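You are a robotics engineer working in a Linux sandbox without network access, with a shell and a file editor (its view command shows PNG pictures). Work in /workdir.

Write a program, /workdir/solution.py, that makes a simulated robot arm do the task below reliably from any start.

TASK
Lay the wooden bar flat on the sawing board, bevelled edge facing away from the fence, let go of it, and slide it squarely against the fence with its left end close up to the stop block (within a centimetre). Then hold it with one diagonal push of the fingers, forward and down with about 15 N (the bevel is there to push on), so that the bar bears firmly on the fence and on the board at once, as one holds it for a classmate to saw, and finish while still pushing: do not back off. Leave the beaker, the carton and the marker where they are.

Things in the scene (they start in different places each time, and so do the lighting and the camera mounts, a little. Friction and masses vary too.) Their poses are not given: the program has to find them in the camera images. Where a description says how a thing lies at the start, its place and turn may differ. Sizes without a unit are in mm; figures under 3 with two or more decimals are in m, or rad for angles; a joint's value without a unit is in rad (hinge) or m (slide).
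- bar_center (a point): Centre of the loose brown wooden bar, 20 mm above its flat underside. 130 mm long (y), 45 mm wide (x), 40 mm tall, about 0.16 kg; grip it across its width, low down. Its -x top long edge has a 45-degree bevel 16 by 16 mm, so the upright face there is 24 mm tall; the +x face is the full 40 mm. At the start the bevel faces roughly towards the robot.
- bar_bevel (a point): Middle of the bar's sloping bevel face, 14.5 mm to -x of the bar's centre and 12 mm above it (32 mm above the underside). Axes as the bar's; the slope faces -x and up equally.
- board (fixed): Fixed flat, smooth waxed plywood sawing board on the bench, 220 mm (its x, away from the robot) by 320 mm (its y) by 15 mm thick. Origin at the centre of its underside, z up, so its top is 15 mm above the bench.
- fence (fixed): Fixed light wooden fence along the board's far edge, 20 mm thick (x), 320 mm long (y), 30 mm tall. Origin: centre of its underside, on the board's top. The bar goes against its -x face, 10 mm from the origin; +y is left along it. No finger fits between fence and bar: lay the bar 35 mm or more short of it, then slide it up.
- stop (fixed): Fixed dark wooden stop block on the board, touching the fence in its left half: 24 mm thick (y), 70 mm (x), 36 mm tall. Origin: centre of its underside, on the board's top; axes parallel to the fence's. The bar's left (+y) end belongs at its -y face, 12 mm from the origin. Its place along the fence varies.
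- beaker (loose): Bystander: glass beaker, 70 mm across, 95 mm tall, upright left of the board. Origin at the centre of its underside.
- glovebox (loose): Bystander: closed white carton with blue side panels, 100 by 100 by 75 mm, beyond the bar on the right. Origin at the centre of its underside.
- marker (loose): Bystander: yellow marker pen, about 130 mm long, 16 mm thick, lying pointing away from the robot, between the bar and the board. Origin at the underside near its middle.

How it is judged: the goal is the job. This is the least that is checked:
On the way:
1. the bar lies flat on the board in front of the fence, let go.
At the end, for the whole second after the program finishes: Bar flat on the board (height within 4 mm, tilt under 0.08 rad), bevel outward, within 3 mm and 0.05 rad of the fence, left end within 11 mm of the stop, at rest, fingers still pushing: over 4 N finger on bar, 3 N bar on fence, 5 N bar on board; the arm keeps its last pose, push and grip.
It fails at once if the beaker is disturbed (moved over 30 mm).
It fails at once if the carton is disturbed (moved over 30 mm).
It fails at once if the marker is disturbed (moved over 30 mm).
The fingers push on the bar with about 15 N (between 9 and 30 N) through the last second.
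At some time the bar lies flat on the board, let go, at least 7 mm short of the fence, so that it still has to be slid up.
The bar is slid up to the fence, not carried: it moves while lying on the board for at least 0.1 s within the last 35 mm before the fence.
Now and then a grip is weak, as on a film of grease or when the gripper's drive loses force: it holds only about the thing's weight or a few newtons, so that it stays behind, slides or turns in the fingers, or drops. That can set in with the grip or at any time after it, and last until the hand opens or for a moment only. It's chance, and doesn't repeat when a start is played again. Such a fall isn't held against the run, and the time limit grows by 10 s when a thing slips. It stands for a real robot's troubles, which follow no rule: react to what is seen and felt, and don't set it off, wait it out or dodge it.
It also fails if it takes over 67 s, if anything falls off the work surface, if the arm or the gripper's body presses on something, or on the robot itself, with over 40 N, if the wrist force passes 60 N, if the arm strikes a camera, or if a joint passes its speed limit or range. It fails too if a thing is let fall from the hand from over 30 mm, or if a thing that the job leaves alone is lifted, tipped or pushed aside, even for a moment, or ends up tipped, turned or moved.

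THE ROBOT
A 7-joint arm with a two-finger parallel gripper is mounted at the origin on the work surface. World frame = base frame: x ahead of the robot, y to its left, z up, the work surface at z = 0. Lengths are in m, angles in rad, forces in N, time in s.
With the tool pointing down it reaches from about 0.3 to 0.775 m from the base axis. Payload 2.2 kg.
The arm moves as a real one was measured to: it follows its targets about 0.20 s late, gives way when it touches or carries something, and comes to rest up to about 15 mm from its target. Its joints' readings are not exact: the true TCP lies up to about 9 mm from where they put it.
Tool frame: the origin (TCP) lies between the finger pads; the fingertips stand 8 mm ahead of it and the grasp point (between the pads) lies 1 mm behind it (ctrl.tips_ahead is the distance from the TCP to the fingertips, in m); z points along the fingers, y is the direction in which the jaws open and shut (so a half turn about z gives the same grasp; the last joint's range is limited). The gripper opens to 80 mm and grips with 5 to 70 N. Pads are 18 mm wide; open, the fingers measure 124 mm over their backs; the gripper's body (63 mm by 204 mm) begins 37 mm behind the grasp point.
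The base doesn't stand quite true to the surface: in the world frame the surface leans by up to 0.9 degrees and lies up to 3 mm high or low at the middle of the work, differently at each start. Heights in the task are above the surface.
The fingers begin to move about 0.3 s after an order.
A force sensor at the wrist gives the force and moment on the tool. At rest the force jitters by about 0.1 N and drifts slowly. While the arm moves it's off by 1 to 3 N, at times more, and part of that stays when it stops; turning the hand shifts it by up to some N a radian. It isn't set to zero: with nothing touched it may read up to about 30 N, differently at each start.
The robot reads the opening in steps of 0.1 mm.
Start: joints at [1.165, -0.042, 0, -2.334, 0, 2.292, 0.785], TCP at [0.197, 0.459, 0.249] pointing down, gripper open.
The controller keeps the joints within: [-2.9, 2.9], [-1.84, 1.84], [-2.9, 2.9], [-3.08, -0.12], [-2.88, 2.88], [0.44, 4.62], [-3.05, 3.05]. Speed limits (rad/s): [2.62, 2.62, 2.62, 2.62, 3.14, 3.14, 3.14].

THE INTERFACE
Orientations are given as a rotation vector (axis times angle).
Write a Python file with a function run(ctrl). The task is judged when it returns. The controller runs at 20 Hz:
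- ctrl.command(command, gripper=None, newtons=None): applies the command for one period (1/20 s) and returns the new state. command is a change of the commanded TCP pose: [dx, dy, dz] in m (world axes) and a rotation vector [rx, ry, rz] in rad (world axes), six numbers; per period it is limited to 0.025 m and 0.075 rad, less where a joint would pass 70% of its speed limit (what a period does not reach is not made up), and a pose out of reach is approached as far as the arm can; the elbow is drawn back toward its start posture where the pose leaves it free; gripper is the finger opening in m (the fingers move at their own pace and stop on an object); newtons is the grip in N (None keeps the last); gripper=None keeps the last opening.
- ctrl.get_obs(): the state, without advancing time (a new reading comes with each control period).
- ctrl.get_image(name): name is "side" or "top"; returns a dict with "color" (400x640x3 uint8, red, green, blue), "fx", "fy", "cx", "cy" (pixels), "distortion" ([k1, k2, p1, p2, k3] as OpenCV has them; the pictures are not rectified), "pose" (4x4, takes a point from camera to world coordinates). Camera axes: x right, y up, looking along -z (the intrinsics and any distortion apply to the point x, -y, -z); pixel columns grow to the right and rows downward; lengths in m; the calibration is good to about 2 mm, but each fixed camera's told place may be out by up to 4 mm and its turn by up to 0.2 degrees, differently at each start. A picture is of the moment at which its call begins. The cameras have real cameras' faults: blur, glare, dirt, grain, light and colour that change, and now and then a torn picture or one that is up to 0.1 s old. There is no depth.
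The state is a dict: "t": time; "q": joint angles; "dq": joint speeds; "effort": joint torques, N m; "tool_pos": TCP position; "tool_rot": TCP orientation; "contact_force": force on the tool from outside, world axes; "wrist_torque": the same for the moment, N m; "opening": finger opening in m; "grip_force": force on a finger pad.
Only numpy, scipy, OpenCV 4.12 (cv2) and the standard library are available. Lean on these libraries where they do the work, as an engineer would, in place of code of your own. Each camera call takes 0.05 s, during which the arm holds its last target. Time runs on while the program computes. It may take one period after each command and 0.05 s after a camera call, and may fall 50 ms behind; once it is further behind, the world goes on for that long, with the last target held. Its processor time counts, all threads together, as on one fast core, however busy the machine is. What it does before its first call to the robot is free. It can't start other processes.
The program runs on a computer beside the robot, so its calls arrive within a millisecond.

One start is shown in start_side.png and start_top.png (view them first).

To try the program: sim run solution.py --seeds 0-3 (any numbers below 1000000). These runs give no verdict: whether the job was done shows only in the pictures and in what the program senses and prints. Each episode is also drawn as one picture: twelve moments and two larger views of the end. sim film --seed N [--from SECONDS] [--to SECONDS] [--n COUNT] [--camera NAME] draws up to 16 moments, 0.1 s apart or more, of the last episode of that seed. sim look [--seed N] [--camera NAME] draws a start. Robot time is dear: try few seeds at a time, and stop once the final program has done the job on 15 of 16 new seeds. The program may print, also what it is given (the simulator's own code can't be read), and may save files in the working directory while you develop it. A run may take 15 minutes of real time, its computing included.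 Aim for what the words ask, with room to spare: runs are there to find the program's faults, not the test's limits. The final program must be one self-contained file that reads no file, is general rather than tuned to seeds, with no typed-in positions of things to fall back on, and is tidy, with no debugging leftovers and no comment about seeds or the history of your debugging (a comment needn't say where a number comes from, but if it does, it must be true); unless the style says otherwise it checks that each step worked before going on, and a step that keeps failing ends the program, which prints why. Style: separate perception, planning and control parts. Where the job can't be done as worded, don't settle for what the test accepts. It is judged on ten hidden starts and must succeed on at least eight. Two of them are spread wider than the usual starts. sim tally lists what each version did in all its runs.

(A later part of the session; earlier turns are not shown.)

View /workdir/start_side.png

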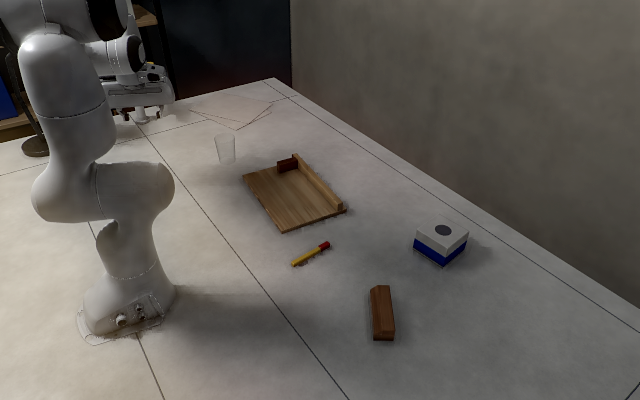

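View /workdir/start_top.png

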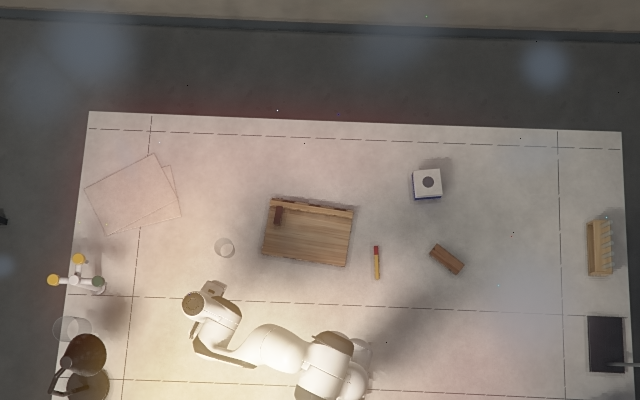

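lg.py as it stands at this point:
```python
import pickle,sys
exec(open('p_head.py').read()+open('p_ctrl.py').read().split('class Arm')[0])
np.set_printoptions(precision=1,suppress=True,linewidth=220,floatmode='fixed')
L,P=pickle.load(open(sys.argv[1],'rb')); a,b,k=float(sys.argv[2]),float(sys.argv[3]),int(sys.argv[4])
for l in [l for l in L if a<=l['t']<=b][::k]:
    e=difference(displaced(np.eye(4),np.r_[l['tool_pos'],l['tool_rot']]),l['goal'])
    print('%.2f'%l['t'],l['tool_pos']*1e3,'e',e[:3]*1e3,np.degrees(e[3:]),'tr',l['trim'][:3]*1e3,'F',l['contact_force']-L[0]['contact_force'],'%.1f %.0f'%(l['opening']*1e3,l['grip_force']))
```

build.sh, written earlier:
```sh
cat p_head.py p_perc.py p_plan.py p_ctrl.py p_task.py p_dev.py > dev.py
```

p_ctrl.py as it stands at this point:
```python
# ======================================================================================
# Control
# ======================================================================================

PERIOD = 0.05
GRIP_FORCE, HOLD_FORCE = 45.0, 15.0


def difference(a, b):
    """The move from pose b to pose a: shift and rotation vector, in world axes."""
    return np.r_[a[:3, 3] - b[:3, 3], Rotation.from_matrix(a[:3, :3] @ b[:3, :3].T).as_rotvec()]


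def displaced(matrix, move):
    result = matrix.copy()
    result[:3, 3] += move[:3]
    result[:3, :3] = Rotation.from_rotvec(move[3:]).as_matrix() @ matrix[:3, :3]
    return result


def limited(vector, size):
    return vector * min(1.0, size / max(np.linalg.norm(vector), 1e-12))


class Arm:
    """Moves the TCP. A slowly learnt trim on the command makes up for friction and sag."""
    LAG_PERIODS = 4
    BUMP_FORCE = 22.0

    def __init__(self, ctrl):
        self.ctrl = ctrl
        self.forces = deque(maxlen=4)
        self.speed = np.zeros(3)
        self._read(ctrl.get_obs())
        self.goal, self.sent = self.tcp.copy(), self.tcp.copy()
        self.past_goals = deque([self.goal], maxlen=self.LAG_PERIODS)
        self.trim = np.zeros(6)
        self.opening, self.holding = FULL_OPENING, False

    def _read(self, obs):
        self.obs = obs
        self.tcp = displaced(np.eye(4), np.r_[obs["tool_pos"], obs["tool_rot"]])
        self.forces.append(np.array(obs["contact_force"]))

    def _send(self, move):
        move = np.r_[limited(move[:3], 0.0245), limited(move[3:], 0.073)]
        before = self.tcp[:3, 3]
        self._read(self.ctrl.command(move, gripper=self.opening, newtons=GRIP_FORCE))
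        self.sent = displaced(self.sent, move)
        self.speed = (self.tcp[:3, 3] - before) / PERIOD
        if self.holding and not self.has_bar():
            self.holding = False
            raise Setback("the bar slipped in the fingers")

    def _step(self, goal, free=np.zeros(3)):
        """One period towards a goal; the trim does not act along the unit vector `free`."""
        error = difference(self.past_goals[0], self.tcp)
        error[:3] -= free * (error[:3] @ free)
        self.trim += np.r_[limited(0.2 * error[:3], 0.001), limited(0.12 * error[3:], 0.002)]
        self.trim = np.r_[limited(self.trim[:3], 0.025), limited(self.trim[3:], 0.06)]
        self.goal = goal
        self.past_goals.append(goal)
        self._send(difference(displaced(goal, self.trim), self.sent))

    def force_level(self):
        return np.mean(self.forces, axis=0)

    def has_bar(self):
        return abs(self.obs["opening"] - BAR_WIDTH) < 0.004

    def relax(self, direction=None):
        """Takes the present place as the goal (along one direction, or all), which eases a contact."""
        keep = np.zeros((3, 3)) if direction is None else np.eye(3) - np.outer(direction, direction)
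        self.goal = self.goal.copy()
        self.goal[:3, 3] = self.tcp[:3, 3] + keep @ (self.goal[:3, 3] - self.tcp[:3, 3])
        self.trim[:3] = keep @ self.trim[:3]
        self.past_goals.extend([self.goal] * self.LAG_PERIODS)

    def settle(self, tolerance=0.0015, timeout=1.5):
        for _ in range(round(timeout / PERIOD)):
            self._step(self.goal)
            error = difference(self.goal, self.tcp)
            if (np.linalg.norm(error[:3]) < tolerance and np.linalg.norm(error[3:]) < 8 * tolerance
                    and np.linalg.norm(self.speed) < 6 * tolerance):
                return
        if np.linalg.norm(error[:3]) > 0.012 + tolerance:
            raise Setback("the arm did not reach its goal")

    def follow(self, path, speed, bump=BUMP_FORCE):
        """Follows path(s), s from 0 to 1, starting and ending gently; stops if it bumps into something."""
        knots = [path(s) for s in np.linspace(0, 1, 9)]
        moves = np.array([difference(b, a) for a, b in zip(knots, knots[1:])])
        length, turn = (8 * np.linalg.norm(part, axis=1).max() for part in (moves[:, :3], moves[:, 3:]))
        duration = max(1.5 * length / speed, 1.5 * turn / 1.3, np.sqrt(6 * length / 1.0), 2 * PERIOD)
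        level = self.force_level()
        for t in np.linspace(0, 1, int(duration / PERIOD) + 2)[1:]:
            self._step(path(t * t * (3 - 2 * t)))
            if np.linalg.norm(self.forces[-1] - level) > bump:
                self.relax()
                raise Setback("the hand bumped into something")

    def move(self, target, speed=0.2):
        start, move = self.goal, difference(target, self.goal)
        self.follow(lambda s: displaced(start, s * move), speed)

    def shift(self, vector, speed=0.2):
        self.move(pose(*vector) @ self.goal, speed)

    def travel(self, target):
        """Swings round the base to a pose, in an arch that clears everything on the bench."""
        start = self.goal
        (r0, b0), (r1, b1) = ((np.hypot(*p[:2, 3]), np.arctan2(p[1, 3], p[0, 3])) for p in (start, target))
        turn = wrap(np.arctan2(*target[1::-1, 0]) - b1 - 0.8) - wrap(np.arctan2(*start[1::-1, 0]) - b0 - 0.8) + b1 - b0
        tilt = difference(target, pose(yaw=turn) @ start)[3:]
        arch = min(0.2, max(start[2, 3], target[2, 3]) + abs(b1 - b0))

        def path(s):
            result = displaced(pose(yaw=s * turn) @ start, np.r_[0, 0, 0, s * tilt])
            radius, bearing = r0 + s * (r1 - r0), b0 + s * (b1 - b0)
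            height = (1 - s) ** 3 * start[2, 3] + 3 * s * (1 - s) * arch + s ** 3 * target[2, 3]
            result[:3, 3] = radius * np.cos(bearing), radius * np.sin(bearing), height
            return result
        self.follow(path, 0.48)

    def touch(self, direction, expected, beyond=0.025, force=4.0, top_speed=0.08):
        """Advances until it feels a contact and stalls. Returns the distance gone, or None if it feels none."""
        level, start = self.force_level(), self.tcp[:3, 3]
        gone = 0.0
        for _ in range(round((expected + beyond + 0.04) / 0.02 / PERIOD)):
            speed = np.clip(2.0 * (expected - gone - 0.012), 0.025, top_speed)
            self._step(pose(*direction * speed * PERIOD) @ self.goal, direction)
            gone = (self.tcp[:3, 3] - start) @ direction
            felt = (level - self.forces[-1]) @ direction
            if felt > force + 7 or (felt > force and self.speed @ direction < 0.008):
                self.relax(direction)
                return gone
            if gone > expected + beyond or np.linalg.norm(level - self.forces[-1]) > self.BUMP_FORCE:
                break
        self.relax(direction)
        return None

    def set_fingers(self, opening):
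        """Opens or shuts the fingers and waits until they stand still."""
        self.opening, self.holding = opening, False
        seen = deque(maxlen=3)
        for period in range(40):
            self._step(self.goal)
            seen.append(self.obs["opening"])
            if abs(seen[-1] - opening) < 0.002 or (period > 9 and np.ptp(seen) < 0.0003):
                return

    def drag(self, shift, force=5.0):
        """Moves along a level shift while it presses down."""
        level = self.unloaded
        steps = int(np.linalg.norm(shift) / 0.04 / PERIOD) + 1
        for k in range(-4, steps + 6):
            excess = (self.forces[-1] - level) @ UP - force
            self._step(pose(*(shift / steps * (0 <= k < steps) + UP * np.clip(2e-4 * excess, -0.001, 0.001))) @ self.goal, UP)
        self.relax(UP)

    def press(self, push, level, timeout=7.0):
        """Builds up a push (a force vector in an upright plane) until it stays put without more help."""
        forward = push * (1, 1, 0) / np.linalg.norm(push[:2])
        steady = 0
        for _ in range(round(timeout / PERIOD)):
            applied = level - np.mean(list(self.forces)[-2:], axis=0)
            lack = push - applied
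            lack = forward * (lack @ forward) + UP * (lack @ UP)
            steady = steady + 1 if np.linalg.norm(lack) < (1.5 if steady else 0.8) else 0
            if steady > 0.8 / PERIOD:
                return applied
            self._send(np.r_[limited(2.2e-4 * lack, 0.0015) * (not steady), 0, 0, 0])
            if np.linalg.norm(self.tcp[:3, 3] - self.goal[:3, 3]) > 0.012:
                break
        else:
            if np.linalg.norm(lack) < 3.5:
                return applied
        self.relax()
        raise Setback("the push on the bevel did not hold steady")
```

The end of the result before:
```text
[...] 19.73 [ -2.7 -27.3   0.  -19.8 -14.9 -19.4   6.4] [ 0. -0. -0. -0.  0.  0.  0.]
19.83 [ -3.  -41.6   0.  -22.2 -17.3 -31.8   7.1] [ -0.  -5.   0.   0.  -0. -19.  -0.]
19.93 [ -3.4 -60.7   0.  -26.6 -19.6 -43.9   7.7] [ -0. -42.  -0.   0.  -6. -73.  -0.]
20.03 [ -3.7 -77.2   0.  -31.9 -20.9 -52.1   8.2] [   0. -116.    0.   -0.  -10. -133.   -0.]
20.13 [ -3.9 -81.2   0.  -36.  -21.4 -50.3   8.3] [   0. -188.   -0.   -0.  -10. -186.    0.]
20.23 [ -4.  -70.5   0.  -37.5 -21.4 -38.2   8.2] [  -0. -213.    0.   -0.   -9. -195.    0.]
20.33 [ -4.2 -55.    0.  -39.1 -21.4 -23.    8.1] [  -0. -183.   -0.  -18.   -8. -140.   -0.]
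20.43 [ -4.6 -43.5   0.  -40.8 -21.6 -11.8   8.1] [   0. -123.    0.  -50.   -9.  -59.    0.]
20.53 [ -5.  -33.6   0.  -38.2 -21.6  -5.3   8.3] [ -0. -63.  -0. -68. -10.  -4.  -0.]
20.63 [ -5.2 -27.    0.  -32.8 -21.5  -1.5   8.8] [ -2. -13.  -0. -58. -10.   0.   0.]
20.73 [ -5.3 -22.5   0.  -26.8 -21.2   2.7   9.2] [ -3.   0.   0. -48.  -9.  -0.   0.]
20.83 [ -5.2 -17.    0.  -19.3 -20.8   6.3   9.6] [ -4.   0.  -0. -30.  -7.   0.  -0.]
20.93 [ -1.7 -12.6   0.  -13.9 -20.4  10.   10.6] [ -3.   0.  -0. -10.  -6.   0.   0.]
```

```bash
cd /workdir; python3 - <<'E'
s=open('p_ctrl.py').read()
s=s.replace('''class Arm:
    """Moves the TCP. A slowly learnt trim on the command makes up for friction and sag."""
    LAG_PERIODS = 4
    BUMP_FORCE = 22.0
''','''def jacobian(joints, tcp):
    """TCP motion per joint motion, without the third joint, which only swings the elbow."""
    frame, columns = np.eye(4), []
    for link, angle in zip(LINKS, joints):
        cos, sin = np.cos(angle), np.sin(angle)
        frame = frame @ link @ np.array([[cos, -sin, 0, 0], [sin, cos, 0, 0], [0, 0, 1, 0], [0, 0, 0, 1]])
        columns.append((frame[:3, 2], tcp[:3, 3] - frame[:3, 3]))
    axes, levers = np.delete(columns, 2, axis=0).transpose(1, 0, 2)
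    return np.hstack([np.cross(axes, levers), axes]).T


class Arm:
    """Moves the TCP. The command leads the goal by the joints' friction and a slowly learnt trim."""
    LAG_PERIODS = 5
    BUMP_FORCE = 22.0
    # How far joints 1, 2, 4, 5, 6 and 7 trail their targets, as measured: SAG, and FRICTION either way.
    SAG = np.array([0.0, -0.007, -0.010, 0.007, 0.007, -0.008])
    FRICTION = np.array([0.002, 0.018, 0.018, 0.014, 0.009, 0.017])
''')
s=s.replace('''GRIP_FORCE, HOLD_FORCE = 45.0, 15.0
''','''GRIP_FORCE, HOLD_FORCE = 45.0, 15.0
LINKS = [pose(a, roll=twist * np.pi / 2) @ pose(z=d) for a, d, twist in (
    (0, 0.333, 0), (0, 0, -1), (0, 0.316, 1), (0.0825, 0, 1), (-0.0825, 0.384, -1), (0, 0, 1), (0.088, 0, 1))]
''')
a=s.index("        error = difference(self.past_goals[0]"); b=s.index("    def force_level")
s=s[:a]+'''        if np.linalg.norm(goal[:3, 3] - self.past_goals[0][:3, 3]) < 0.025:
            error = difference(self.past_goals[0], self.tcp)
            error[:3] -= free * (error[:3] @ free)
            self.trim += np.r_[limited(0.08 * error[:3], 0.0004), limited(0.05 * error[3:], 0.001)]
            self.trim = np.r_[limited(self.trim[:3], 0.02), limited(self.trim[3:], 0.05)]
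        self.goal = goal
        self.past_goals.append(goal)
        motion = jacobian(self.obs["q"], self.tcp)
        joint_error = np.linalg.solve(motion, difference(goal, self.tcp))
        lead = motion @ (self.SAG + self.FRICTION * np.clip(joint_error / 0.004, -1, 1))
        self._send(difference(displaced(goal, lead + self.trim), self.sent))

'''+s[b:]
s=s.replace("        self.trim[:3] = keep @ self.trim[:3]\n","")
open('p_ctrl.py','w').write(s)
E
sh build.sh; sim run dev.py --seeds 3; python3 lg.py $(ls data/run_* | tail -1) 4 45 3
```

```text
seed 3: ran (36.92 s, 1.47 s of it while the program computed)
  peaks (forces smoothed over 0.04 s; joint_speed as a share of its limit): {'wrist_N': 15.5, 'joint_speed': 0.45}
  printed:
             {'bar': [0.619, 0.176, 0.127], 'bar2': [0.62, 0.223, 0.62, 0.62, 0.62], 'barp': [0.403, -0.278, -0.004, 0.393, -0.0, -0.003]}
      1.3 s  bar seen 289.9 mm from the fence, 315.4 mm from the stop, +0.325 rad from square
      7.3 s  ground felt +4.1 mm from where it was seen
     15.7 s  stop felt after 26.5 mm
             {'bar': [0.508, 0.132, 0.104, 0.528], 'bar2': [0.532, 0.525, 0.532, 0.532, 0.528], 'barp': [0.621, 0.05, 0.012, 0.066, -0.0, -0.023]}
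     20.2 s  bar seen 50.0 mm from the fence, 2.8 mm from the stop, -0.002 rad from square
     29.5 s  fence felt +6.2 mm from where it was seen
     30.8 s  holding with 11.3 N forward and 10.3 N down
    drift in hold [ 0.1 -0.2  0.1]
             {'bar': [0.143, 0.529, 0.104, 0.529], 'bar2': [0.525, 0.525, 0.529, 0.531, 0.521], 'barp': [0.67, 0.053, 0.014, 0.052, -0.0, -0.018]}
    AFTER 0.6 mm from the fence, 3.4 mm from the stop, -0.016 rad from square
    data/run_1799219001869911156.pkl
seed 3 drawn, picture: /workdir/pics/film_24_3.png
1 run
4.03 [ 416.8 -253.6   91.1] e [10.1 19.0 14.1] [-0.2  0.0 -1.9] tr [0.0 0.1 0.1] F [ 0.7 -1.6 -0.2] 80.1 0
4.17 [ 405.0 -271.8   82.1] e [2.2 6.4 8.0] [-0.2  0.1 -1.0] tr [ 0.3  0.3 -0.1] F [ 0.5 -0.3 -0.9] 80.1 0
4.33 [ 399.5 -279.3   76.1] e [-3.4 -1.2  2.0] [-0.2  0.2 -0.5] tr [ 1.2  0.9 -0.7] F [-0.5 -1.0 -1.2] 80.1 0
4.47 [ 401.3 -277.2   74.0] e [-1.6  0.9 -0.1] [ 0.1  0.1 -0.1] tr [ 2.0  1.2 -0.9] F [-0.2  0.3  0.2] 80.1 0
4.62 [ 404.2 -273.3   73.4] e [ 1.3  4.8 -0.7] [ 0.4 -0.0  0.3] tr [ 2.1  0.6 -0.8] F [-0.4  0.7 -0.3] 80.1 0
4.78 [ 406.0 -274.9   74.6] e [3.1 3.3 0.5] [ 0.3 -0.3  0.2] tr [ 1.6 -0.5 -0.7] F [-0.1 -0.1 -0.4] 80.1 0
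4.92 [ 404.2 -276.4   73.9] e [ 1.3  1.7 -0.2] [ 0.4 -0.2  0.1] tr [ 0.9 -1.2 -0.8] F [ 0.4 -0.1 -0.9] 80.1 0
5.08 [ 401.3 -277.1   72.4] e [-1.6  1.1 -1.7] [0.5 0.0 0.0] tr [ 0.9 -1.5 -0.6] F [ 0.8 -0.7 -0.5] 80.1 0
5.22 [ 403.4 -278.5   73.4] e [ 0.5 -0.3 -0.8] [ 0.1 -0.3  0.1] tr [ 1.2 -1.7 -0.2] F [-0.1 -1.2 -0.5] 80.1 0
5.38 [ 405.7 -278.0   74.6] e [2.8 0.1 0.5] [ 0.0 -0.4  0.2] tr [ 0.9 -1.6 -0.2] F [ 0.3 -0.0 -0.1] 80.1 0
5.53 [ 402.3 -276.2   72.0] e [-0.5  1.9 -2.1] [ 0.2 -0.0  0.1] tr [ 0.3 -1.7 -0.2] F [-0.1  0.2 -0.9] 80.1 0
5.67 [ 402.0 -277.3   72.4] e [-0.9  0.9 -1.7] [ 0.2 -0.0  0.1] tr [ 0.7 -2.2  0.4] F [-0.6  0.2 -0.4] 80.1 0
5.83 [ 408.3 -280.6   77.5] e [ 5.4 -2.4 15.4] [-0.2 -0.8  0.1] tr [ 0.3 -2.1  0.4] F [ 1.7 -1.0  1.0] 80.1 0
5.97 [ 401.8 -275.8   66.3] e [-1.1  2.4 16.2] [ 0.7  0.2 -0.0] tr [-0.6 -1.8  0.4] F [ 0.1  1.3 -0.3] 80.1 0
6.12 [ 399.8 -275.4   52.8] e [-3.2  2.9 14.7] [ 0.4  0.1 -0.1] tr [ 0.0 -2.6  0.4] F [-0.0 -1.0 -0.9] 80.1 0
6.28 [ 401.6 -276.3   43.6] e [-1.3  1.9 16.1] [ 0.1 -0.2  0.0] tr [ 0.6 -3.2  0.4] F [-0.1  0.5 -0.6] 80.1 0
6.42 [ 402.5 -277.1   34.0] e [-0.4  1.2 14.3] [-0.0 -0.2  0.0] tr [ 0.9 -3.6  0.4] F [ 0.4 -0.2 -0.8] 80.1 0
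6.58 [ 402.8 -277.8   25.0] e [-0.2  0.5 10.2] [-0.0 -0.1 -0.0] tr [ 1.0 -3.8  0.4] F [-0.2  0.2 -0.0] 80.1 0
6.72 [ 403.0 -278.4   18.2] e [ 0.0 -0.1  7.2] [-0.0 -0.1  0.0] tr [ 1.0 -3.8  0.4] F [ 0.4  0.4 -0.7] 80.1 0
6.88 [ 403.2 -279.1   13.9] e [ 0.2 -0.8  6.6] [-0.0 -0.0  0.1] tr [ 1.0 -3.7  0.4] F [-0.4 -0.1 -0.7] 80.1 0
7.03 [ 403.3 -279.4   10.5] e [ 0.3 -1.0  7.0] [-0.0 -0.0  0.3] tr [ 0.9 -3.5  0.4] F [ 0.3 -0.7 -0.5] 80.1 0
7.17 [ 403.2 -279.3    7.0] e [ 0.2 -1.0  7.2] [-0.0 -0.0  0.5] tr [ 0.8 -3.3  0.4] F [-0.3 -0.4 -0.6] 80.1 0
7.33 [ 403.3 -279.5    6.5] e [ 0.3 -1.1 -0.8] [-0.0 -0.1  0.6] tr [ 0.8 -3.0  0.4] F [-2.7  1.5  6.9] 79.9 4
7.47 [ 403.2 -279.2    6.8] e [ 0.2 -0.9 -4.7] [-0.1 -0.0  0.3] tr [ 0.7 -2.7  0.4] F [ 0.3  0.1 -0.5] 80.1 0
7.62 [ 403.0 -278.7    7.8] e [ 0.0 -0.4 -3.7] [-0.2  0.0 -0.1] tr [ 0.7 -2.6  0.6] F [ 0.3 -0.1 -0.6] 80.1 0
7.78 [ 403.2 -278.6    9.2] e [ 0.2 -0.3 -2.4] [-0.3 -0.0 -0.0] tr [ 0.6 -2.5  1.3] F [-0.4 -0.5 -0.7] 80.1 0
7.92 [ 404.5 -279.5   11.6] e [ 1.5 -1.2  0.1] [-0.3 -0.3  0.0] tr [ 0.5 -2.4  1.7] F [-0.3 -0.2  0.0] 80.1 0
8.07 [ 405.1 -280.5   13.5] e [ 2.1 -2.2  2.0] [-0.4 -0.5  0.1] tr [ 0.0 -2.0  1.4] F [ 0.5 -0.6  0.4] 80.1 0
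8.22 [ 401.1 -277.5   11.1] e [-1.9  0.8 -0.4] [ 0.1  0.2 -0.2] tr [-0.2 -1.7  1.1] F [-0.6  0.1 -0.5] 80.1 0
8.38 [ 400.9 -276.7   10.4] e [-2.1  1.6 -1.1] [0.2 0.3 0.0] tr [ 0.4 -2.0  1.4] F [-0.6 -0.1 -0.2] 80.1 0
8.53 [ 406.2 -280.6   13.5] e [ 3.3 -2.2  2.0] [-0.2 -0.3  0.2] tr [ 0.5 -2.1  1.4] F [ 1.0 -0.7 -0.1] 69.1 0
8.68 [ 402.6 -278.6   11.5] e [-0.3 -0.3  0.0] [ 0.0  0.1 -0.3] tr [-0.2 -1.6  1.0] F [ 0.2 -0.0  0.2] 54.4 0
8.82 [ 399.3 -275.9    9.6] e [-3.6  2.4 -1.9] [0.2 0.5 0.0] tr [ 0.3 -1.9  1.2] F [-0.8  0.2 -2.2] 44.8 45
8.97 [ 404.8 -279.1   12.5] e [ 1.8 -0.8 -1.8] [-0.1 -0.1  0.1] tr [ 0.8 -2.2  1.5] F [ 1.6 -0.4 -1.8] 44.8 45
9.12 [ 406.5 -280.4   14.6] e [  3.5  -2.1 -11.2] [-0.2 -0.3 -0.1] tr [ 0.1 -1.8  1.0] F [ 0.6 -0.4 -1.9] 44.8 45
9.28 [ 403.5 -277.7   17.2] e [  0.6   0.6 -22.5] [-0.0  0.1 -0.1] tr [-0.5 -1.6  1.0] F [-0.9 -0.4 -2.6] 44.8 45
9.43 [ 403.7 -276.6   27.5] e [  0.7   1.7 -21.2] [ 0.2  0.2 -0.1] tr [-0.6 -1.8  2.1] F [-0.9 -0.1 -1.7] 44.8 45
9.57 [ 404.6 -276.7   40.9] e [ 1.7  1.6 -8.6] [ 0.2  0.1 -0.1] tr [-0.7 -2.0  3.2] F [ 0.3 -0.7 -0.4] 44.8 45
9.72 [ 403.7 -276.7   48.4] e [ 0.7  1.6 -1.1] [ 0.1 -0.0 -0.1] tr [-1.1 -2.4  4.2] F [ 0.0 -0.3 -1.1] 44.8 45
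9.88 [ 402.7 -277.3   50.4] e [-2.2  0.6  0.9] [ 0.0 -0.1  0.1] tr [-1.1 -2.8  4.3] F [-0.1 -0.3 -1.6] 44.8 45
10.03 [ 403.1 -277.5   50.6] e [-10.9  -1.8   1.1] [-0.0 -0.1  0.3] tr [-1.1 -2.9  4.0] F [-0.5  0.2 -1.7] 44.8 45
10.18 [ 407.2 -275.9   50.6] e [-22.0  -4.9   1.1] [ 0.1 -0.2  0.2] tr [-0.8 -3.1  3.7] F [-1.2 -0.2 -1.7] 44.8 45
10.32 [ 419.2 -272.5   51.5] e [-29.2  -9.1   2.0] [ 0.1 -0.2  0.8] tr [-0.8 -3.1  3.7] F [-1.3 -1.5 -1.9] 44.8 45
10.47 [ 437.5 -265.1   52.4] e [-31.7 -12.9   2.9] [ 0.1 -0.2  1.3] tr [-0.8 -3.1  3.7] F [-0.8 -0.4 -2.4] 44.8 45
10.62 [ 458.5 -253.6   52.6] e [-31.5 -16.9   3.1] [ 0.2 -0.2  1.6] tr [-0.8 -3.1  3.7] F [-0.5 -1.4 -3.7] 44.8 45
10.78 [ 479.7 -238.8   52.2] e [-29.7 -21.7   2.7] [ 0.2 -0.2  1.8] tr [-0.8 -3.1  3.7] F [-0.6  0.1 -3.6] 44.8 45
10.93 [ 499.7 -220.2   51.6] e [-26.9 -26.6   2.0] [ 0.3 -0.2  2.0] tr [-0.8 -3.1  3.7] F [-0.3 -0.4 -1.0] 44.8 45
11.07 [ 517.8 -197.7   50.8] e [-23.6 -30.8   1.3] [ 0.3 -0.2  2.1] tr [-0.8 -3.1  3.7] F [-0.3  0.7 -3.0] 44.8 45
11.22 [ 533.6 -171.8   50.2] e [-20.5 -33.6   0.7] [ 0.4 -0.1  2.1] tr [-0.8 -3.1  3.7] F [-0.4  0.5 -0.5] 44.8 45
11.38 [ 547.1 -143.4   49.8] e [-18.2 -34.9   0.3] [ 0.4 -0.1  2.1] tr [-0.8 -3.1  3.7] F [ 1.1  0.7 -1.0] 44.8 45
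11.53 [ 558.4 -113.8   49.6] e [-17.0 -34.5   0.1] [ 0.4 -0.1  2.1] tr [-0.8 -3.1  3.7] F [-0.7  0.4 -1.3] 44.8 45
11.68 [568.4 -84.4  49.7] e [-16.8 -32.6   0.2] [ 0.5 -0.0  2.0] tr [-0.8 -3.1  3.7] F [ 0.1 -0.7 -1.4] 44.8 45
11.82 [577.6 -56.6  50.0] e [-17.2 -29.4   0.5] [0.5 0.0 1.9] tr [-0.8 -3.1  3.7] F [ 0.2  0.2 -2.9] 44.8 45
11.97 [586.4 -31.6  50.4] e [-17.8 -25.4   0.8] [0.5 0.0 1.7] tr [-0.8 -3.1  3.7] F [-0.0  0.7 -2.9] 44.8 45
12.12 [595.2 -10.2  50.6] e [-17.8 -20.7   1.1] [0.5 0.1 1.5] tr [-0.8 -3.1  3.7] F [ 0.5  0.5 -0.8] 44.8 45
12.28 [603.7   7.1  50.7] e [-16.6 -15.8   1.1] [0.5 0.1 1.2] tr [-0.8 -3.1  3.7] F [-0.4  0.4 -0.6] 44.8 45
12.43 [611.4  19.8  50.4] e [-14.0 -10.6   0.9] [0.5 0.1 0.9] tr [ 0.4 -3.3  3.5] F [ 0.4  0.2 -2.3] 44.8 45
12.57 [618.0  27.8  49.9] e [-9.3 -5.2  0.4] [0.4 0.1 0.5] tr [ 1.6 -3.4  3.4] F [ 0.5  0.5 -2.0] 44.8 45
12.72 [622.5  31.1  49.0] e [-4.8 -2.0 -0.5] [0.4 0.1 0.2] tr [ 2.7 -3.1  3.4] F [ 0.4  0.7 -1.5] 44.8 45
12.88 [624.7  31.3  48.1] e [-2.5 -1.8 -1.4] [0.3 0.1 0.0] tr [ 3.6 -2.7  3.6] F [-0.1  0.1 -1.7] 44.8 45
13.03 [626.5  31.3  48.4] e [-0.8 -1.7  0.2] [ 0.2 -0.0 -0.0] tr [ 4.1 -2.3  3.8] F [-0.0  0.1 -1.9] 44.8 45
13.18 [629.7  31.4  50.8] e [ 2.5 -1.6  6.4] [ 0.2 -0.4 -0.1] tr [ 4.0 -1.9  3.8] F [ 0.8 -0.1 -0.9] 44.8 45
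13.32 [627.1  31.2  45.1] e [-0.1 -1.9  4.6] [ 0.1  0.1 -0.1] tr [ 3.5 -1.5  3.8] F [-0.1 -0.4 -0.7] 44.8 45
13.47 [623.7  30.9  37.6] e [-3.5 -2.2  0.9] [ 0.0  0.8 -0.2] tr [ 3.9 -1.0  3.8] F [ 0.1 -0.3 -2.1] 44.8 45
13.62 [625.5  31.4  36.6] e [-1.7 -1.6  3.6] [ 0.1  0.7 -0.1] tr [ 4.7 -0.5  3.8] F [ 0.3 -0.7 -2.1] 44.8 45
13.78 [626.3  32.3  35.1] e [-1.0 -0.7  5.9] [ 0.1  0.6 -0.1] tr [ 4.9 -0.2  3.8] F [ 0.2 -0.5 -0.1] 44.8 45
13.93 [624.4  32.2  30.4] e [-2.9 -0.8 -0.5] [ 0.0  1.0 -0.0] tr [ 5.4 -0.0  3.8] F [-2.4  0.3  4.8] 44.8 45
14.07 [625.2  32.3  30.7] e [-2.0 -0.8 -1.6] [ 0.0  0.7 -0.0] tr [6.0 0.2 3.8] F [-1.1  0.3 -1.1] 44.8 45
14.22 [627.0  32.3  31.9] e [-0.3 -0.7 -0.5] [ 0.0  0.3 -0.1] tr [6.3 0.3 3.8] F [ 0.3 -0.3 -1.4] 44.8 45
14.38 [627.3  32.5  32.3] e [ 0.2 -3.1 -0.1] [0.0 0.2 0.0] tr [6.4 0.4 3.9] F [ 0.1  0.0 -1.7] 44.8 45
14.53 [627.2  34.3  32.2] e [ 0.4 -5.0 -0.1] [ 0.1  0.2 -0.3] tr [6.4 0.4 3.9] F [-0.0  0.4 -2.1] 44.8 45
14.68 [627.0  37.7  32.2] e [ 0.4 -5.3 -0.1] [ 0.1  0.2 -0.3] tr [6.4 0.4 3.9] F [-0.1 -0.6 -2.1] 44.8 45
14.82 [626.7  42.0  32.2] e [ 0.4 -4.7 -0.1] [-0.0  0.2 -0.1] tr [6.4 0.4 4.0] F [-0.1 -0.3 -1.5] 44.8 45
14.97 [626.4  46.3  32.2] e [ 0.3 -4.2 -0.2] [ 0.1  0.2 -0.3] tr [6.3 0.4 4.0] F [-0.3  0.2 -1.7] 44.8 45
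15.12 [626.1  49.7  32.2] e [ 0.3 -4.6 -0.2] [ 0.1  0.2 -0.3] tr [6.3 0.4 4.0] F [ 0.4 -0.4 -1.5] 44.8 45
15.28 [625.8  53.2  32.2] e [ 0.3 -4.8 -0.2] [ 0.0  0.2 -0.1] tr [6.3 0.4 4.1] F [-0.5 -0.3 -1.6] 44.8 45
15.43 [625.6  57.1  32.3] e [ 0.4 -4.6 -0.1] [ 0.0  0.2 -0.1] tr [6.3 0.4 4.1] F [ 0.3  0.0 -1.6] 44.8 45
15.57 [625.6  58.6  32.3] e [ 0.6 -6.9 -0.1] [-0.0  0.2 -0.3] tr [6.3 0.4 4.1] F [-0.0 -2.5 -2.3] 44.8 45
15.72 [625.6  58.7  32.3] e [  0.8 -10.5  -0.1] [-0.0  0.2 -0.4] tr [6.3 0.4 4.1] F [-0.6 -4.1 -2.1] 44.8 45
15.88 [625.7  58.4  32.3] e [-0.0  2.7 -0.1] [-0.1  0.1 -0.4] tr [6.3 0.4 4.2] F [ 0.5 -0.8 -1.6] 44.8 45
16.02 [626.0  57.8  32.4] e [0.3 2.1 0.1] [-0.2  0.1 -0.3] tr [6.2 0.4 4.2] F [-0.0 -0.5 -1.9] 44.8 45
16.18 [626.1  56.6  32.4] e [0.5 0.9 0.1] [-0.2  0.0 -0.5] tr [6.1 0.1 4.2] F [ 0.3 -0.6 -1.9] 44.8 45
16.32 [626.2  56.3  32.4] e [0.5 0.6 0.1] [-0.2  0.1 -0.5] tr [ 6.0 -0.1  4.1] F [-0.1 -0.2 -1.6] 44.8 45
16.48 [626.1  56.7  32.4] e [0.4 1.0 0.1] [-0.1  0.1 -0.4] tr [ 5.9 -0.2  4.1] F [-0.1 -0.2 -1.5] 44.8 45
16.62 [626.1  56.8  32.4] e [0.4 1.0 0.1] [-0.1  0.1 -0.3] tr [ 5.8 -0.5  4.1] F [-0.1 -0.1 -1.5] 44.8 45
16.77 [626.2  56.4  32.5] e [0.5 0.7 0.1] [-0.1  0.0 -0.3] tr [ 5.7 -0.7  4.1] F [ 0.0 -0.3 -0.4] 47.0 0
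16.93 [626.4  56.1  32.6] e [0.8 0.3 0.2] [-0.1 -0.0 -0.2] tr [ 5.5 -0.8  4.1] F [-0.3  0.2 -0.4] 60.5 0
17.07 [626.4  56.1  32.6] e [ 0.8  0.3 -0.9] [-0.1 -0.0 -0.1] tr [ 5.3 -0.9  4.0] F [-0.2  0.0 -0.3] 69.4 0
17.23 [627.1  56.2  34.0] e [  1.4   0.5 -12.5] [-0.1 -0.1 -0.0] tr [ 5.1 -1.0  3.9] F [ 0.3 -0.1 -1.1] 69.9 0
17.38 [630.6  56.6  42.8] e [  4.9   0.9 -24.5] [-0.0 -0.8  0.1] tr [ 5.0 -1.1  3.8] F [ 0.7 -1.0 -1.3] 70.1 0
17.52 [633.5  57.0  60.4] e [  7.8   1.3 -26.2] [ 0.0 -1.0  0.1] tr [ 5.0 -1.1  3.8] F [-0.7 -0.2 -1.5] 70.1 0
17.68 [635.1  57.4  82.3] e [  9.4   1.6 -12.7] [ 0.1 -1.1  0.0] tr [ 4.6 -1.1  3.8] F [ 0.8 -1.0  0.6] 70.1 0
17.82 [634.1  57.4  97.8] e [13.3 -5.7 -3.6] [ 0.1 -1.1  0.8] tr [ 3.5 -1.3  3.5] F [-0.4  1.2 -0.1] 70.1 0
17.98 [629.2  59.7 103.3] e [ 22.1 -23.2 -14.4] [ 0.2 -0.9  2.7] tr [ 3.1 -1.4  3.3] F [ 0.8 -0.9 -0.7] 70.1 0
18.12 [619.5  74.6 111.3] e [ 34.3 -36.4 -27.5] [ 0.2 -0.6  4.3] tr [ 3.1 -1.4  3.3] F [-0.1 -2.3 -1.1] 78.7 0
18.27 [603.0 104.6 128.7] e [ 46.9 -38.6 -30.8] [ 0.3 -0.4  5.7] tr [ 3.1 -1.4  3.3] F [ 1.1  0.7 -0.8] 79.9 0
18.43 [578.0 141.5 151.3] e [ 56.6 -34.2 -25.1] [ 0.3 -0.4  6.7] tr [ 3.1 -1.4  3.3] F [-1.1  0.9 -0.3] 80.1 0
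18.57 [546.6 177.9 172.4] e [ 63.5 -27.3 -15.8] [ 0.4 -1.0  7.2] tr [ 3.1 -1.4  3.3] F [ 1.8  0.7 -0.2] 80.1 0
18.73 [507.6 209.7 186.6] e [ 63.7 -20.0  -8.2] [ 0.5 -0.9  7.3] tr [ 3.1 -1.4  3.3] F [ 1.2  1.3 -1.8] 80.1 0
18.88 [465.3 235.2 194.2] e [ 58.8 -13.1  -3.5] [ 0.4 -0.5  7.0] tr [ 3.1 -1.4  3.3] F [-0.1  1.7 -0.6] 80.1 0
19.02 [424.4 253.2 197.6] e [50.2 -7.9 -0.9] [-0.0 -0.0  6.1] tr [ 3.1 -1.4  3.3] F [0.1 0.0 0.3] 80.1 0
19.18 [388.4 264.1 198.7] e [38.9 -4.7  0.4] [-0.6  0.3  5.0] tr [ 3.1 -1.4  3.3] F [-0.6 -0.9 -0.0] 80.1 0
19.32 [360.4 269.7 198.7] e [25.5 -2.9  0.7] [-1.1  0.3  3.6] tr [ 3.1 -1.4  3.3] F [-0.1 -0.4 -0.5] 80.1 0
19.48 [342.2 271.3 198.6] e [10.2 -2.1  0.6] [-1.2  0.1  1.8] tr [ 2.2 -1.8  3.2] F [ 0.0 -0.3 -0.8] 80.1 0
20.21 [332.8 268.2 199.0] e [ 0.2 -4.9  1.0] [-1.0 -0.2  0.5] tr [ 1.4 -1.4  3.1] F [ 0.4  0.0 -0.2] 80.1 0
20.36 [333.8 268.4 199.4] e [-8.1 -0.6  1.2] [-0.9 -0.4  2.2] tr [ 1.2 -0.3  2.9] F [-0.5  0.6 -0.6] 80.1 0
20.51 [340.3 266.4 201.5] e [-20.1   6.4   3.0] [-0.4 -0.7  4.2] tr [0.9 0.4 2.6] F [-1.1 -0.2  1.0] 77.9 0
20.66 [353.3 259.9 202.6] e [-32.6  14.2   4.6] [-0.1 -0.7  6.0] tr [0.9 0.4 2.6] F [-0.3 -0.8 -0.5] 64.3 0
20.81 [374.5 247.4 202.2] e [-41.3  21.6   6.5] [ 0.3 -0.6  7.4] tr [0.9 0.4 2.6] F [-0.4 -0.3 -0.6] 60.2 0
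20.96 [402.6 228.8 201.0] e [-45.0  28.4  11.3] [ 0.6 -0.7  8.7] tr [0.9 0.4 2.6] F [0.6 0.6 0.4] 60.1 0
21.11 [434.2 204.5 197.7] e [-44.5  34.0  19.4] [ 0.6 -0.7  9.2] tr [0.9 0.4 2.6] F [-0.6  0.3 -0.1] 59.9 0
21.26 [466.4 175.2 190.4] e [-40.5  37.2  29.6] [ 0.5 -0.9  9.2] tr [0.9 0.4 2.6] F [ 0.2  1.6 -0.4] 59.9 0
21.41 [495.4 142.1 175.6] e [-35.4  36.7  37.4] [ 0.1 -0.9  8.4] tr [0.9 0.4 2.6] F [-0.1  1.5  1.8] 59.9 0
21.56 [519.6 109.3 154.4] e [-29.3  32.9  40.6] [ 0.1 -0.8  7.0] tr [0.9 0.4 2.6] F [-0.8  0.7  1.1] 59.9 0
21.71 [538.8  79.1 129.4] e [-22.1  24.8  36.8] [ 0.1 -0.6  5.3] tr [0.9 0.4 2.6] F [ 1.1 -0.0  1.3] 59.9 0
21.86 [552.5  55.2 105.1] e [-14.1  12.2  24.1] [-0.1 -0.5  3.1] tr [0.9 0.4 2.6] F [ 2.0 -1.1 -0.6] 59.9 0
22.01 [560.7  40.5  87.2] e [-6.3 -1.7  7.1] [-0.3 -0.2  1.0] tr [1.3 0.9 2.2] F [ 0.6 -0.4 -1.7] 59.9 0
22.16 [564.0  37.1  79.7] e [-3.0 -5.1 -0.4] [-0.5 -0.0  0.2] tr [2.1 1.7 1.7] F [ 0.7 -1.4 -1.5] 59.9 0
22.31 [564.6  41.8  78.4] e [-2.4 -0.4 -1.7] [-0.3  0.0  0.6] tr [2.7 2.6 2.0] F [-0.5 -0.1 -0.4] 59.9 0
22.46 [567.8  45.6  80.6] e [0.8 3.4 0.5] [-0.1 -0.3  0.7] tr [3.1 2.3 2.3] F [-0.7  0.3  0.4] 59.9 0
22.61 [570.7  44.0  82.6] e [3.7 1.8 2.5] [-0.0 -0.6  0.0] tr [2.5 1.5 2.0] F [ 1.4 -0.8  0.3] 59.9 0
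22.76 [564.4  41.9  78.1] e [-2.6 -0.3 -2.0] [ 0.1  0.2 -0.2] tr [2.1 1.3 1.6] F [ 0.9  0.1 -0.7] 59.9 0
22.91 [564.6  42.9  78.2] e [-2.4  0.7 -1.9] [ 0.2  0.2 -0.2] tr [2.9 1.3 2.3] F [-0.5  0.0 -0.2] 59.9 0
23.06 [572.3  44.5  83.7] e [5.3 2.3 3.6] [ 0.3 -0.7 -0.1] tr [2.8 1.0 2.3] F [1.3 0.1 0.4] 59.9 0
23.21 [568.0  43.4  80.7] e [1.0 1.2 0.6] [ 0.2 -0.2 -0.1] tr [1.9 0.6 1.6] F [ 0.7 -0.5  0.3] 59.9 0
23.36 [562.8  42.1  76.8] e [-4.2 -0.1 -3.3] [ 0.1  0.4 -0.0] tr [2.2 0.5 1.9] F [ 0.6 -1.0 -1.0] 59.9 0
23.51 [569.4  42.9  81.6] e [2.4 0.7 9.4] [ 0.2 -0.3  0.2] tr [2.8 0.5 2.2] F [ 0.6 -0.7  0.1] 59.9 0
23.66 [569.0  43.4  78.9] e [ 2.0  1.2 18.8] [ 0.3 -0.1  0.1] tr [2.0 0.2 2.2] F [ 1.6 -0.2  1.6] 59.9 0
23.81 [563.2  42.2  62.9] e [-3.8  0.0 14.7] [ 0.4  0.8 -0.0] tr [2.2 0.0 2.2] F [ 0.1  0.2 -1.1] 59.9 0
23.96 [564.5  41.7  51.8] e [-2.5 -0.5 12.2] [ 0.2  0.2 -0.0] tr [3.0 0.1 2.2] F [ 0.4 -0.2 -0.1] 59.9 0
24.11 [565.9  42.4  44.1] e [-1.1  0.2 10.4] [ 0.1 -0.1  0.0] tr [3.5 0.2 2.2] F [ 0.5 -0.0 -0.3] 59.9 0
24.26 [566.8  43.2  37.9] e [-0.2  1.0  8.2] [ 0.2 -0.1  0.1] tr [3.7 0.0 2.2] F [ 0.3  0.2 -0.5] 59.9 0
24.41 [567.4  42.2  33.4] e [0.4 0.0 7.4] [ 0.1 -0.1  0.2] tr [ 3.7 -0.1  2.2] F [ 0.3 -0.2 -0.3] 59.9 0
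24.56 [567.7  42.1  29.8] e [ 0.7 -0.1  7.5] [ 0.0 -0.1 -0.0] tr [ 3.5 -0.1  2.2] F [ 0.3 -0.3 -0.0] 59.9 0
24.71 [567.7  42.7  26.3] e [0.7 0.5 7.7] [ 0.2 -0.1 -0.1] tr [ 3.3 -0.1  2.2] F [ 0.8 -1.2  0.0] 59.9 0
24.86 [567.9  42.7  25.3] e [ 0.9  0.4 -4.0] [ 0.1 -0.1  0.1] tr [ 3.2 -0.3  2.1] F [-1.6  0.3  2.9] 59.9 2
25.01 [568.8  42.8  27.5] e [  1.8   0.5 -16.3] [ 0.0 -0.3  0.1] tr [ 2.9 -0.4  2.0] F [ 0.3  0.0 -0.4] 59.9 0
25.16 [570.2  43.2  36.2] e [  3.2   1.0 -19.9] [ 0.0 -0.3  0.2] tr [ 2.3 -0.5  2.0] F [ 0.6 -0.2 -1.6] 59.9 0
25.31 [571.4  43.5  50.0] e [ 4.4  1.3 -7.2] [ 0.1 -0.3  0.1] tr [ 1.5 -0.8  2.7] F [ 0.4 -1.3  0.8] 59.9 0
25.46 [570.2  43.0  58.5] e [3.2 0.8 1.3] [ 0.1 -0.4  0.1] tr [ 0.5 -1.1  3.1] F [ 0.5 -0.2  0.4] 59.9 0
25.61 [567.3  42.3  59.0] e [0.3 0.1 1.8] [ 0.1 -0.2  0.1] tr [-0.1 -1.2  2.6] F [ 1.1 -0.5  0.2] 59.9 0
25.76 [562.2  41.4  54.3] e [-4.8 -0.8 -2.9] [-0.0  0.5  0.0] tr [ 0.4 -1.1  2.6] F [ 0.2 -0.0 -0.4] 59.9 0
25.91 [564.8  41.5  55.8] e [-2.2 -0.8 -1.4] [0.0 0.2 0.0] tr [ 1.4 -0.9  3.2] F [ 0.4 -1.0 -0.1] 59.9 0
26.06 [571.0  42.3  60.1] e [4.0 0.1 2.8] [ 0.1 -0.5  0.0] tr [ 1.4 -0.8  3.2] F [ 1.2 -0.3 -0.6] 59.9 0
26.21 [566.6  41.8  57.0] e [-0.4 -0.4 -0.2] [0.0 0.0 0.0] tr [ 0.5 -0.9  2.6] F [ 1.3 -0.4 -0.9] 59.9 0
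26.36 [561.6  41.3  53.8] e [-5.4 -0.9 -3.4] [-0.1  0.6  0.1] tr [ 1.1 -0.7  3.0] F [-0.3 -0.6 -1.5] 59.9 0
26.51 [569.1  42.4  58.8] e [2.1 0.2 1.6] [ 0.1 -0.3 -0.0] tr [ 1.8 -0.6  3.4] F [-0.1 -0.5 -0.3] 59.9 0
26.66 [570.2  42.3  59.6] e [3.2 0.1 2.3] [ 0.0 -0.4  0.0] tr [ 1.0 -0.7  2.8] F [1.3 0.1 0.2] 59.9 0
26.81 [562.1  41.5  54.1] e [-9.4 -1.0 -3.1] [-0.1  0.5  0.2] tr [ 0.7 -0.6  2.7] F [-0.0 -0.8 -1.0] 59.9 0
26.96 [565.3  42.0  55.5] e [-12.9  -0.9  -1.7] [ 0.0  0.2 -0.1] tr [ 0.7 -0.6  3.4] F [ 0.5 -0.6 -0.9] 59.9 0
27.11 [572.4  42.5  58.9] e [-12.6  -0.9   1.7] [ 0.0 -0.3  0.0] tr [ 0.7 -0.6  3.6] F [ 0.8 -0.9 -0.8] 59.9 0
27.26 [578.9  43.1  60.3] e [-12.8  -0.8   3.1] [-0.0 -0.4  0.2] tr [ 0.7 -0.5  3.0] F [-0.4  0.0 -1.3] 59.9 0
27.41 [585.3  43.5  59.9] e [-13.1  -0.9   2.7] [ 0.1 -0.3  0.0] tr [ 0.7 -0.6  2.3] F [ 0.5  0.1 -0.7] 59.9 0
27.56 [591.8  43.5  58.9] e [-13.4  -1.3   1.7] [ 0.1 -0.3 -0.0] tr [ 0.7 -0.5  1.7] F [ 0.4 -0.5 -1.8] 59.9 0
27.71 [598.4  44.3  58.0] e [-13.5  -1.0   0.8] [ 0.1 -0.2  0.0] tr [ 0.7 -0.5  1.4] F [ 0.5 -1.3  0.1] 59.9 0
27.86 [604.9  45.0  57.4] e [-13.7  -0.8   0.2] [ 0.1 -0.1  0.1] tr [ 0.7 -0.5  1.2] F [-0.4 -0.7  0.2] 59.9 1
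28.01 [611.0  45.5  57.6] e [-14.4  -0.7   0.4] [ 0.0 -0.0  0.1] tr [ 0.7 -0.5  1.2] F [-0.3 -0.5 -0.8] 59.9 0
28.16 [617.5  45.8  57.7] e [-14.3  -0.8   0.5] [0.0 0.0 0.0] tr [ 0.7 -0.6  1.1] F [ 0.4 -0.8 -0.4] 59.9 1
28.31 [624.0  46.2  57.8] e [-12.5  -0.8   0.6] [0.0 0.0 0.1] tr [ 0.7 -0.6  1.0] F [-0.5 -0.2  0.3] 59.9 1
28.46 [629.4  46.5  57.8] e [-10.8  -0.7   0.6] [0.0 0.0 0.0] tr [ 0.7 -0.6  0.8] F [-0.5  0.1  0.6] 59.9 1
28.61 [633.6  46.8  57.9] e [-10.3  -0.6   0.7] [0.0 0.0 0.0] tr [ 0.7 -0.6  0.7] F [-0.5 -0.8  0.6] 59.9 1
28.76 [637.4  47.1  57.9] e [-10.3  -0.6   0.7] [0.0 0.0 0.1] tr [ 0.7 -0.6  0.5] F [-0.6 -0.4  1.4] 59.9 1
28.91 [641.0  47.4  58.0] e [-10.4  -0.6   0.8] [0.0 0.0 0.0] tr [ 0.7 -0.7  0.3] F [-0.8 -0.3  0.9] 59.9 1
29.06 [644.7  47.6  58.0] e [-10.4  -0.6   0.8] [0.0 0.0 0.0] tr [ 0.7 -0.7  0.2] F [-0.7 -0.7  1.4] 59.9 1
29.21 [648.4  47.9  58.1] e [-10.5  -0.6   0.9] [0.0 0.0 0.1] tr [ 0.7 -0.7 -0.0] F [-1.5 -0.7  1.5] 59.9 1
29.36 [652.1  48.1  58.2] e [-10.5  -0.6   0.9] [0.0 0.0 0.1] tr [ 0.7 -0.7 -0.3] F [-1.0 -0.9  2.5] 59.9 1
29.51 [653.5  48.6  58.1] e [0.2 0.5 0.9] [ 0.1  0.4 -0.1] tr [ 0.7 -0.8 -0.4] F [-4.4 -0.7  3.5] 59.9 3
29.66 [653.8  48.6  58.0] e [0.5 0.5 0.8] [-0.0  0.9 -0.1] tr [ 0.7 -0.8 -0.4] F [-6.5 -0.7  5.4] 59.9 5
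29.81 [654.1  48.6  57.8] e [0.7 0.5 0.6] [-0.1  1.3 -0.1] tr [ 0.7 -0.8 -0.4] F [-8.8 -0.8  8.2] 59.9 6
29.96 [654.2  48.6  57.8] e [0.8 0.5 0.6] [-0.1  1.6 -0.2] tr [ 0.7 -0.8 -0.4] F [-10.3  -0.9  10.3] 59.9 7
30.11 [654.2  48.6  57.8] e [0.9 0.5 0.6] [-0.1  1.7 -0.2] tr [ 0.7 -0.8 -0.4] F [-10.4  -0.8  10.8] 59.9 8
30.26 [654.2  48.6  57.8] e [0.9 0.5 0.6] [-0.1  1.7 -0.2] tr [ 0.7 -0.8 -0.4] F [-10.7  -0.8  10.8] 59.9 8
30.41 [654.2  48.6  57.8] e [0.9 0.5 0.6] [-0.1  1.8 -0.2] tr [ 0.7 -0.8 -0.4] F [-10.7  -0.8  10.6] 59.9 8
30.56 [654.2  48.6  57.8] e [0.9 0.5 0.6] [-0.2  1.8 -0.2] tr [ 0.7 -0.8 -0.4] F [-10.5  -1.0  10.7] 59.9 8
30.71 [654.2  48.6  57.8] e [0.9 0.5 0.6] [-0.2  1.8 -0.2] tr [ 0.7 -0.8 -0.4] F [-10.5  -0.9  10.7] 59.9 8
30.86 [654.2  48.6  57.8] e [0.9 0.5 0.5] [-0.2  1.8 -0.2] tr [ 0.7 -0.8 -0.4] F [-10.5  -0.8  10.7] 59.9 8
31.01 [654.2  48.6  57.8] e [0.9 0.5 0.6] [-0.2  1.8 -0.2] tr [ 0.7 -0.8 -0.4] F [-10.6  -0.8  10.7] 59.9 8
31.16 [654.2  48.6  57.8] e [0.9 0.5 0.5] [-0.2  1.8 -0.2] tr [ 0.7 -0.8 -0.4] F [-10.6  -0.9  10.9] 59.9 8
31.31 [654.2  48.6  57.8] e [0.9 0.5 0.6] [-0.2  1.8 -0.2] tr [ 0.7 -0.8 -0.4] F [-10.6  -0.7  10.8] 59.9 8
31.46 [654.2  48.6  57.8] e [0.9 0.5 0.6] [-0.2  1.8 -0.2] tr [ 0.7 -0.8 -0.4] F [-10.5  -0.9  10.8] 59.9 8
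31.61 [654.2  48.6  57.8] e [0.9 0.5 0.6] [-0.2  1.8 -0.2] tr [ 0.7 -0.8 -0.4] F [-10.5  -0.8  10.7] 59.9 8
31.76 [654.2  48.6  57.8] e [0.9 0.5 0.5] [-0.2  1.8 -0.2] tr [ 0.7 -0.8 -0.4] F [-10.7  -0.8  10.7] 59.9 8
31.91 [654.2  48.6  57.8] e [0.9 0.5 0.5] [-0.2  1.8 -0.2] tr [ 0.7 -0.8 -0.4] F [-10.5  -0.9  10.6] 59.9 8
32.36 [654.1  48.6  58.0] e [ 1.9  0.2 -4.7] [-0.1  1.7 -0.2] tr [ 0.7 -0.8 -0.4] F [-5.4 -1.3  3.8] 59.9 4
32.51 [653.8  48.6  59.4] e [ 3.6  0.3 -8.3] [-0.0  1.1 -0.1] tr [ 0.8 -0.8 -0.5] F [-1.1 -1.1 -0.7] 59.9 0
32.66 [655.4  48.4  63.6] e [  5.2   0.1 -11.2] [-0.1  0.3  0.0] tr [ 0.3 -0.8  0.0] F [ 0.7 -0.6 -0.2] 59.9 0
32.81 [656.0  48.5  69.6] e [  5.7   0.2 -18.3] [-0.1 -0.1  0.0] tr [-0.8 -0.8  0.5] F [-0.0 -0.0  0.1] 59.9 0
32.96 [655.3  48.5  79.0] e [  5.1   0.2 -16.0] [-0.0 -0.4  0.0] tr [-1.9 -0.9  1.0] F [ 0.5 -1.5 -0.6] 59.9 0
33.11 [654.1  48.7  89.6] e [  8.8  -6.9 -11.4] [ 0.0 -0.5 -1.0] tr [-2.7 -0.9  1.9] F [-0.0 -1.0  0.2] 59.9 0
33.26 [650.0  54.1  96.8] e [ 18.9 -21.1 -19.8] [ 0.1 -0.4 -3.1] tr [-3.0 -0.9  2.2] F [ 1.7 -1.5 -0.3] 59.9 0
33.41 [640.4  70.2 106.8] e [ 31.8 -33.0 -30.1] [ 0.1 -0.2 -5.0] tr [-3.0 -0.9  2.2] F [ 1.9 -2.4 -1.3] 70.9 0
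33.56 [623.7  98.9 124.2] e [ 44.8 -36.4 -33.1] [ 0.4 -0.1 -6.6] tr [-3.0 -0.9  2.2] F [ 1.7 -2.8  1.9] 79.5 0
33.71 [599.9 135.3 146.8] e [ 56.8 -32.6 -27.6] [ 0.7 -0.6 -7.7] tr [-3.0 -0.9  2.2] F [ 2.0  1.5 -0.1] 79.9 0
33.86 [566.2 172.5 167.1] e [ 62.6 -25.2 -19.5] [ 1.0 -0.6 -8.5] tr [-3.0 -0.9  2.2] F [0.3 2.3 0.2] 80.1 0
34.01 [525.2 204.9 181.3] e [ 62.4 -17.8 -12.6] [ 1.0 -0.4 -8.8] tr [-3.0 -0.9  2.2] F [ 2.0 -0.8  1.1] 80.1 0
34.16 [481.2 230.1 189.6] e [ 57.8 -11.6  -7.7] [ 0.4  0.0 -8.3] tr [-3.0 -0.9  2.2] F [ 0.7 -1.6 -1.5] 80.1 0
34.31 [438.3 247.8 193.6] e [49.7 -7.0 -4.8] [-0.6  0.3 -7.2] tr [-3.0 -0.9  2.2] F [ 1.3 -0.8 -1.5] 80.1 0
34.46 [399.8 259.8 194.8] e [39.0 -3.1 -3.6] [-1.1  0.5 -5.9] tr [-3.0 -0.9  2.2] F [-0.3  0.2 -0.2] 80.1 0
34.61 [368.6 266.3 194.6] e [26.0 -0.9 -3.5] [-1.3  0.4 -4.2] tr [-3.0 -0.9  2.2] F [0.3 0.2 0.0] 80.1 0
34.76 [346.7 268.2 194.4] e [10.8 -0.3 -3.6] [-1.5  0.3 -2.1] tr [-2.9 -1.5  2.7] F [-1.0 -0.2 -1.2] 80.1 0
34.91 [335.7 267.4 195.1] e [-0.3 -1.0 -2.9] [-1.5  0.1 -0.5] tr [-2.7 -1.7  3.6] F [0.1 0.3 0.4] 80.1 0
```

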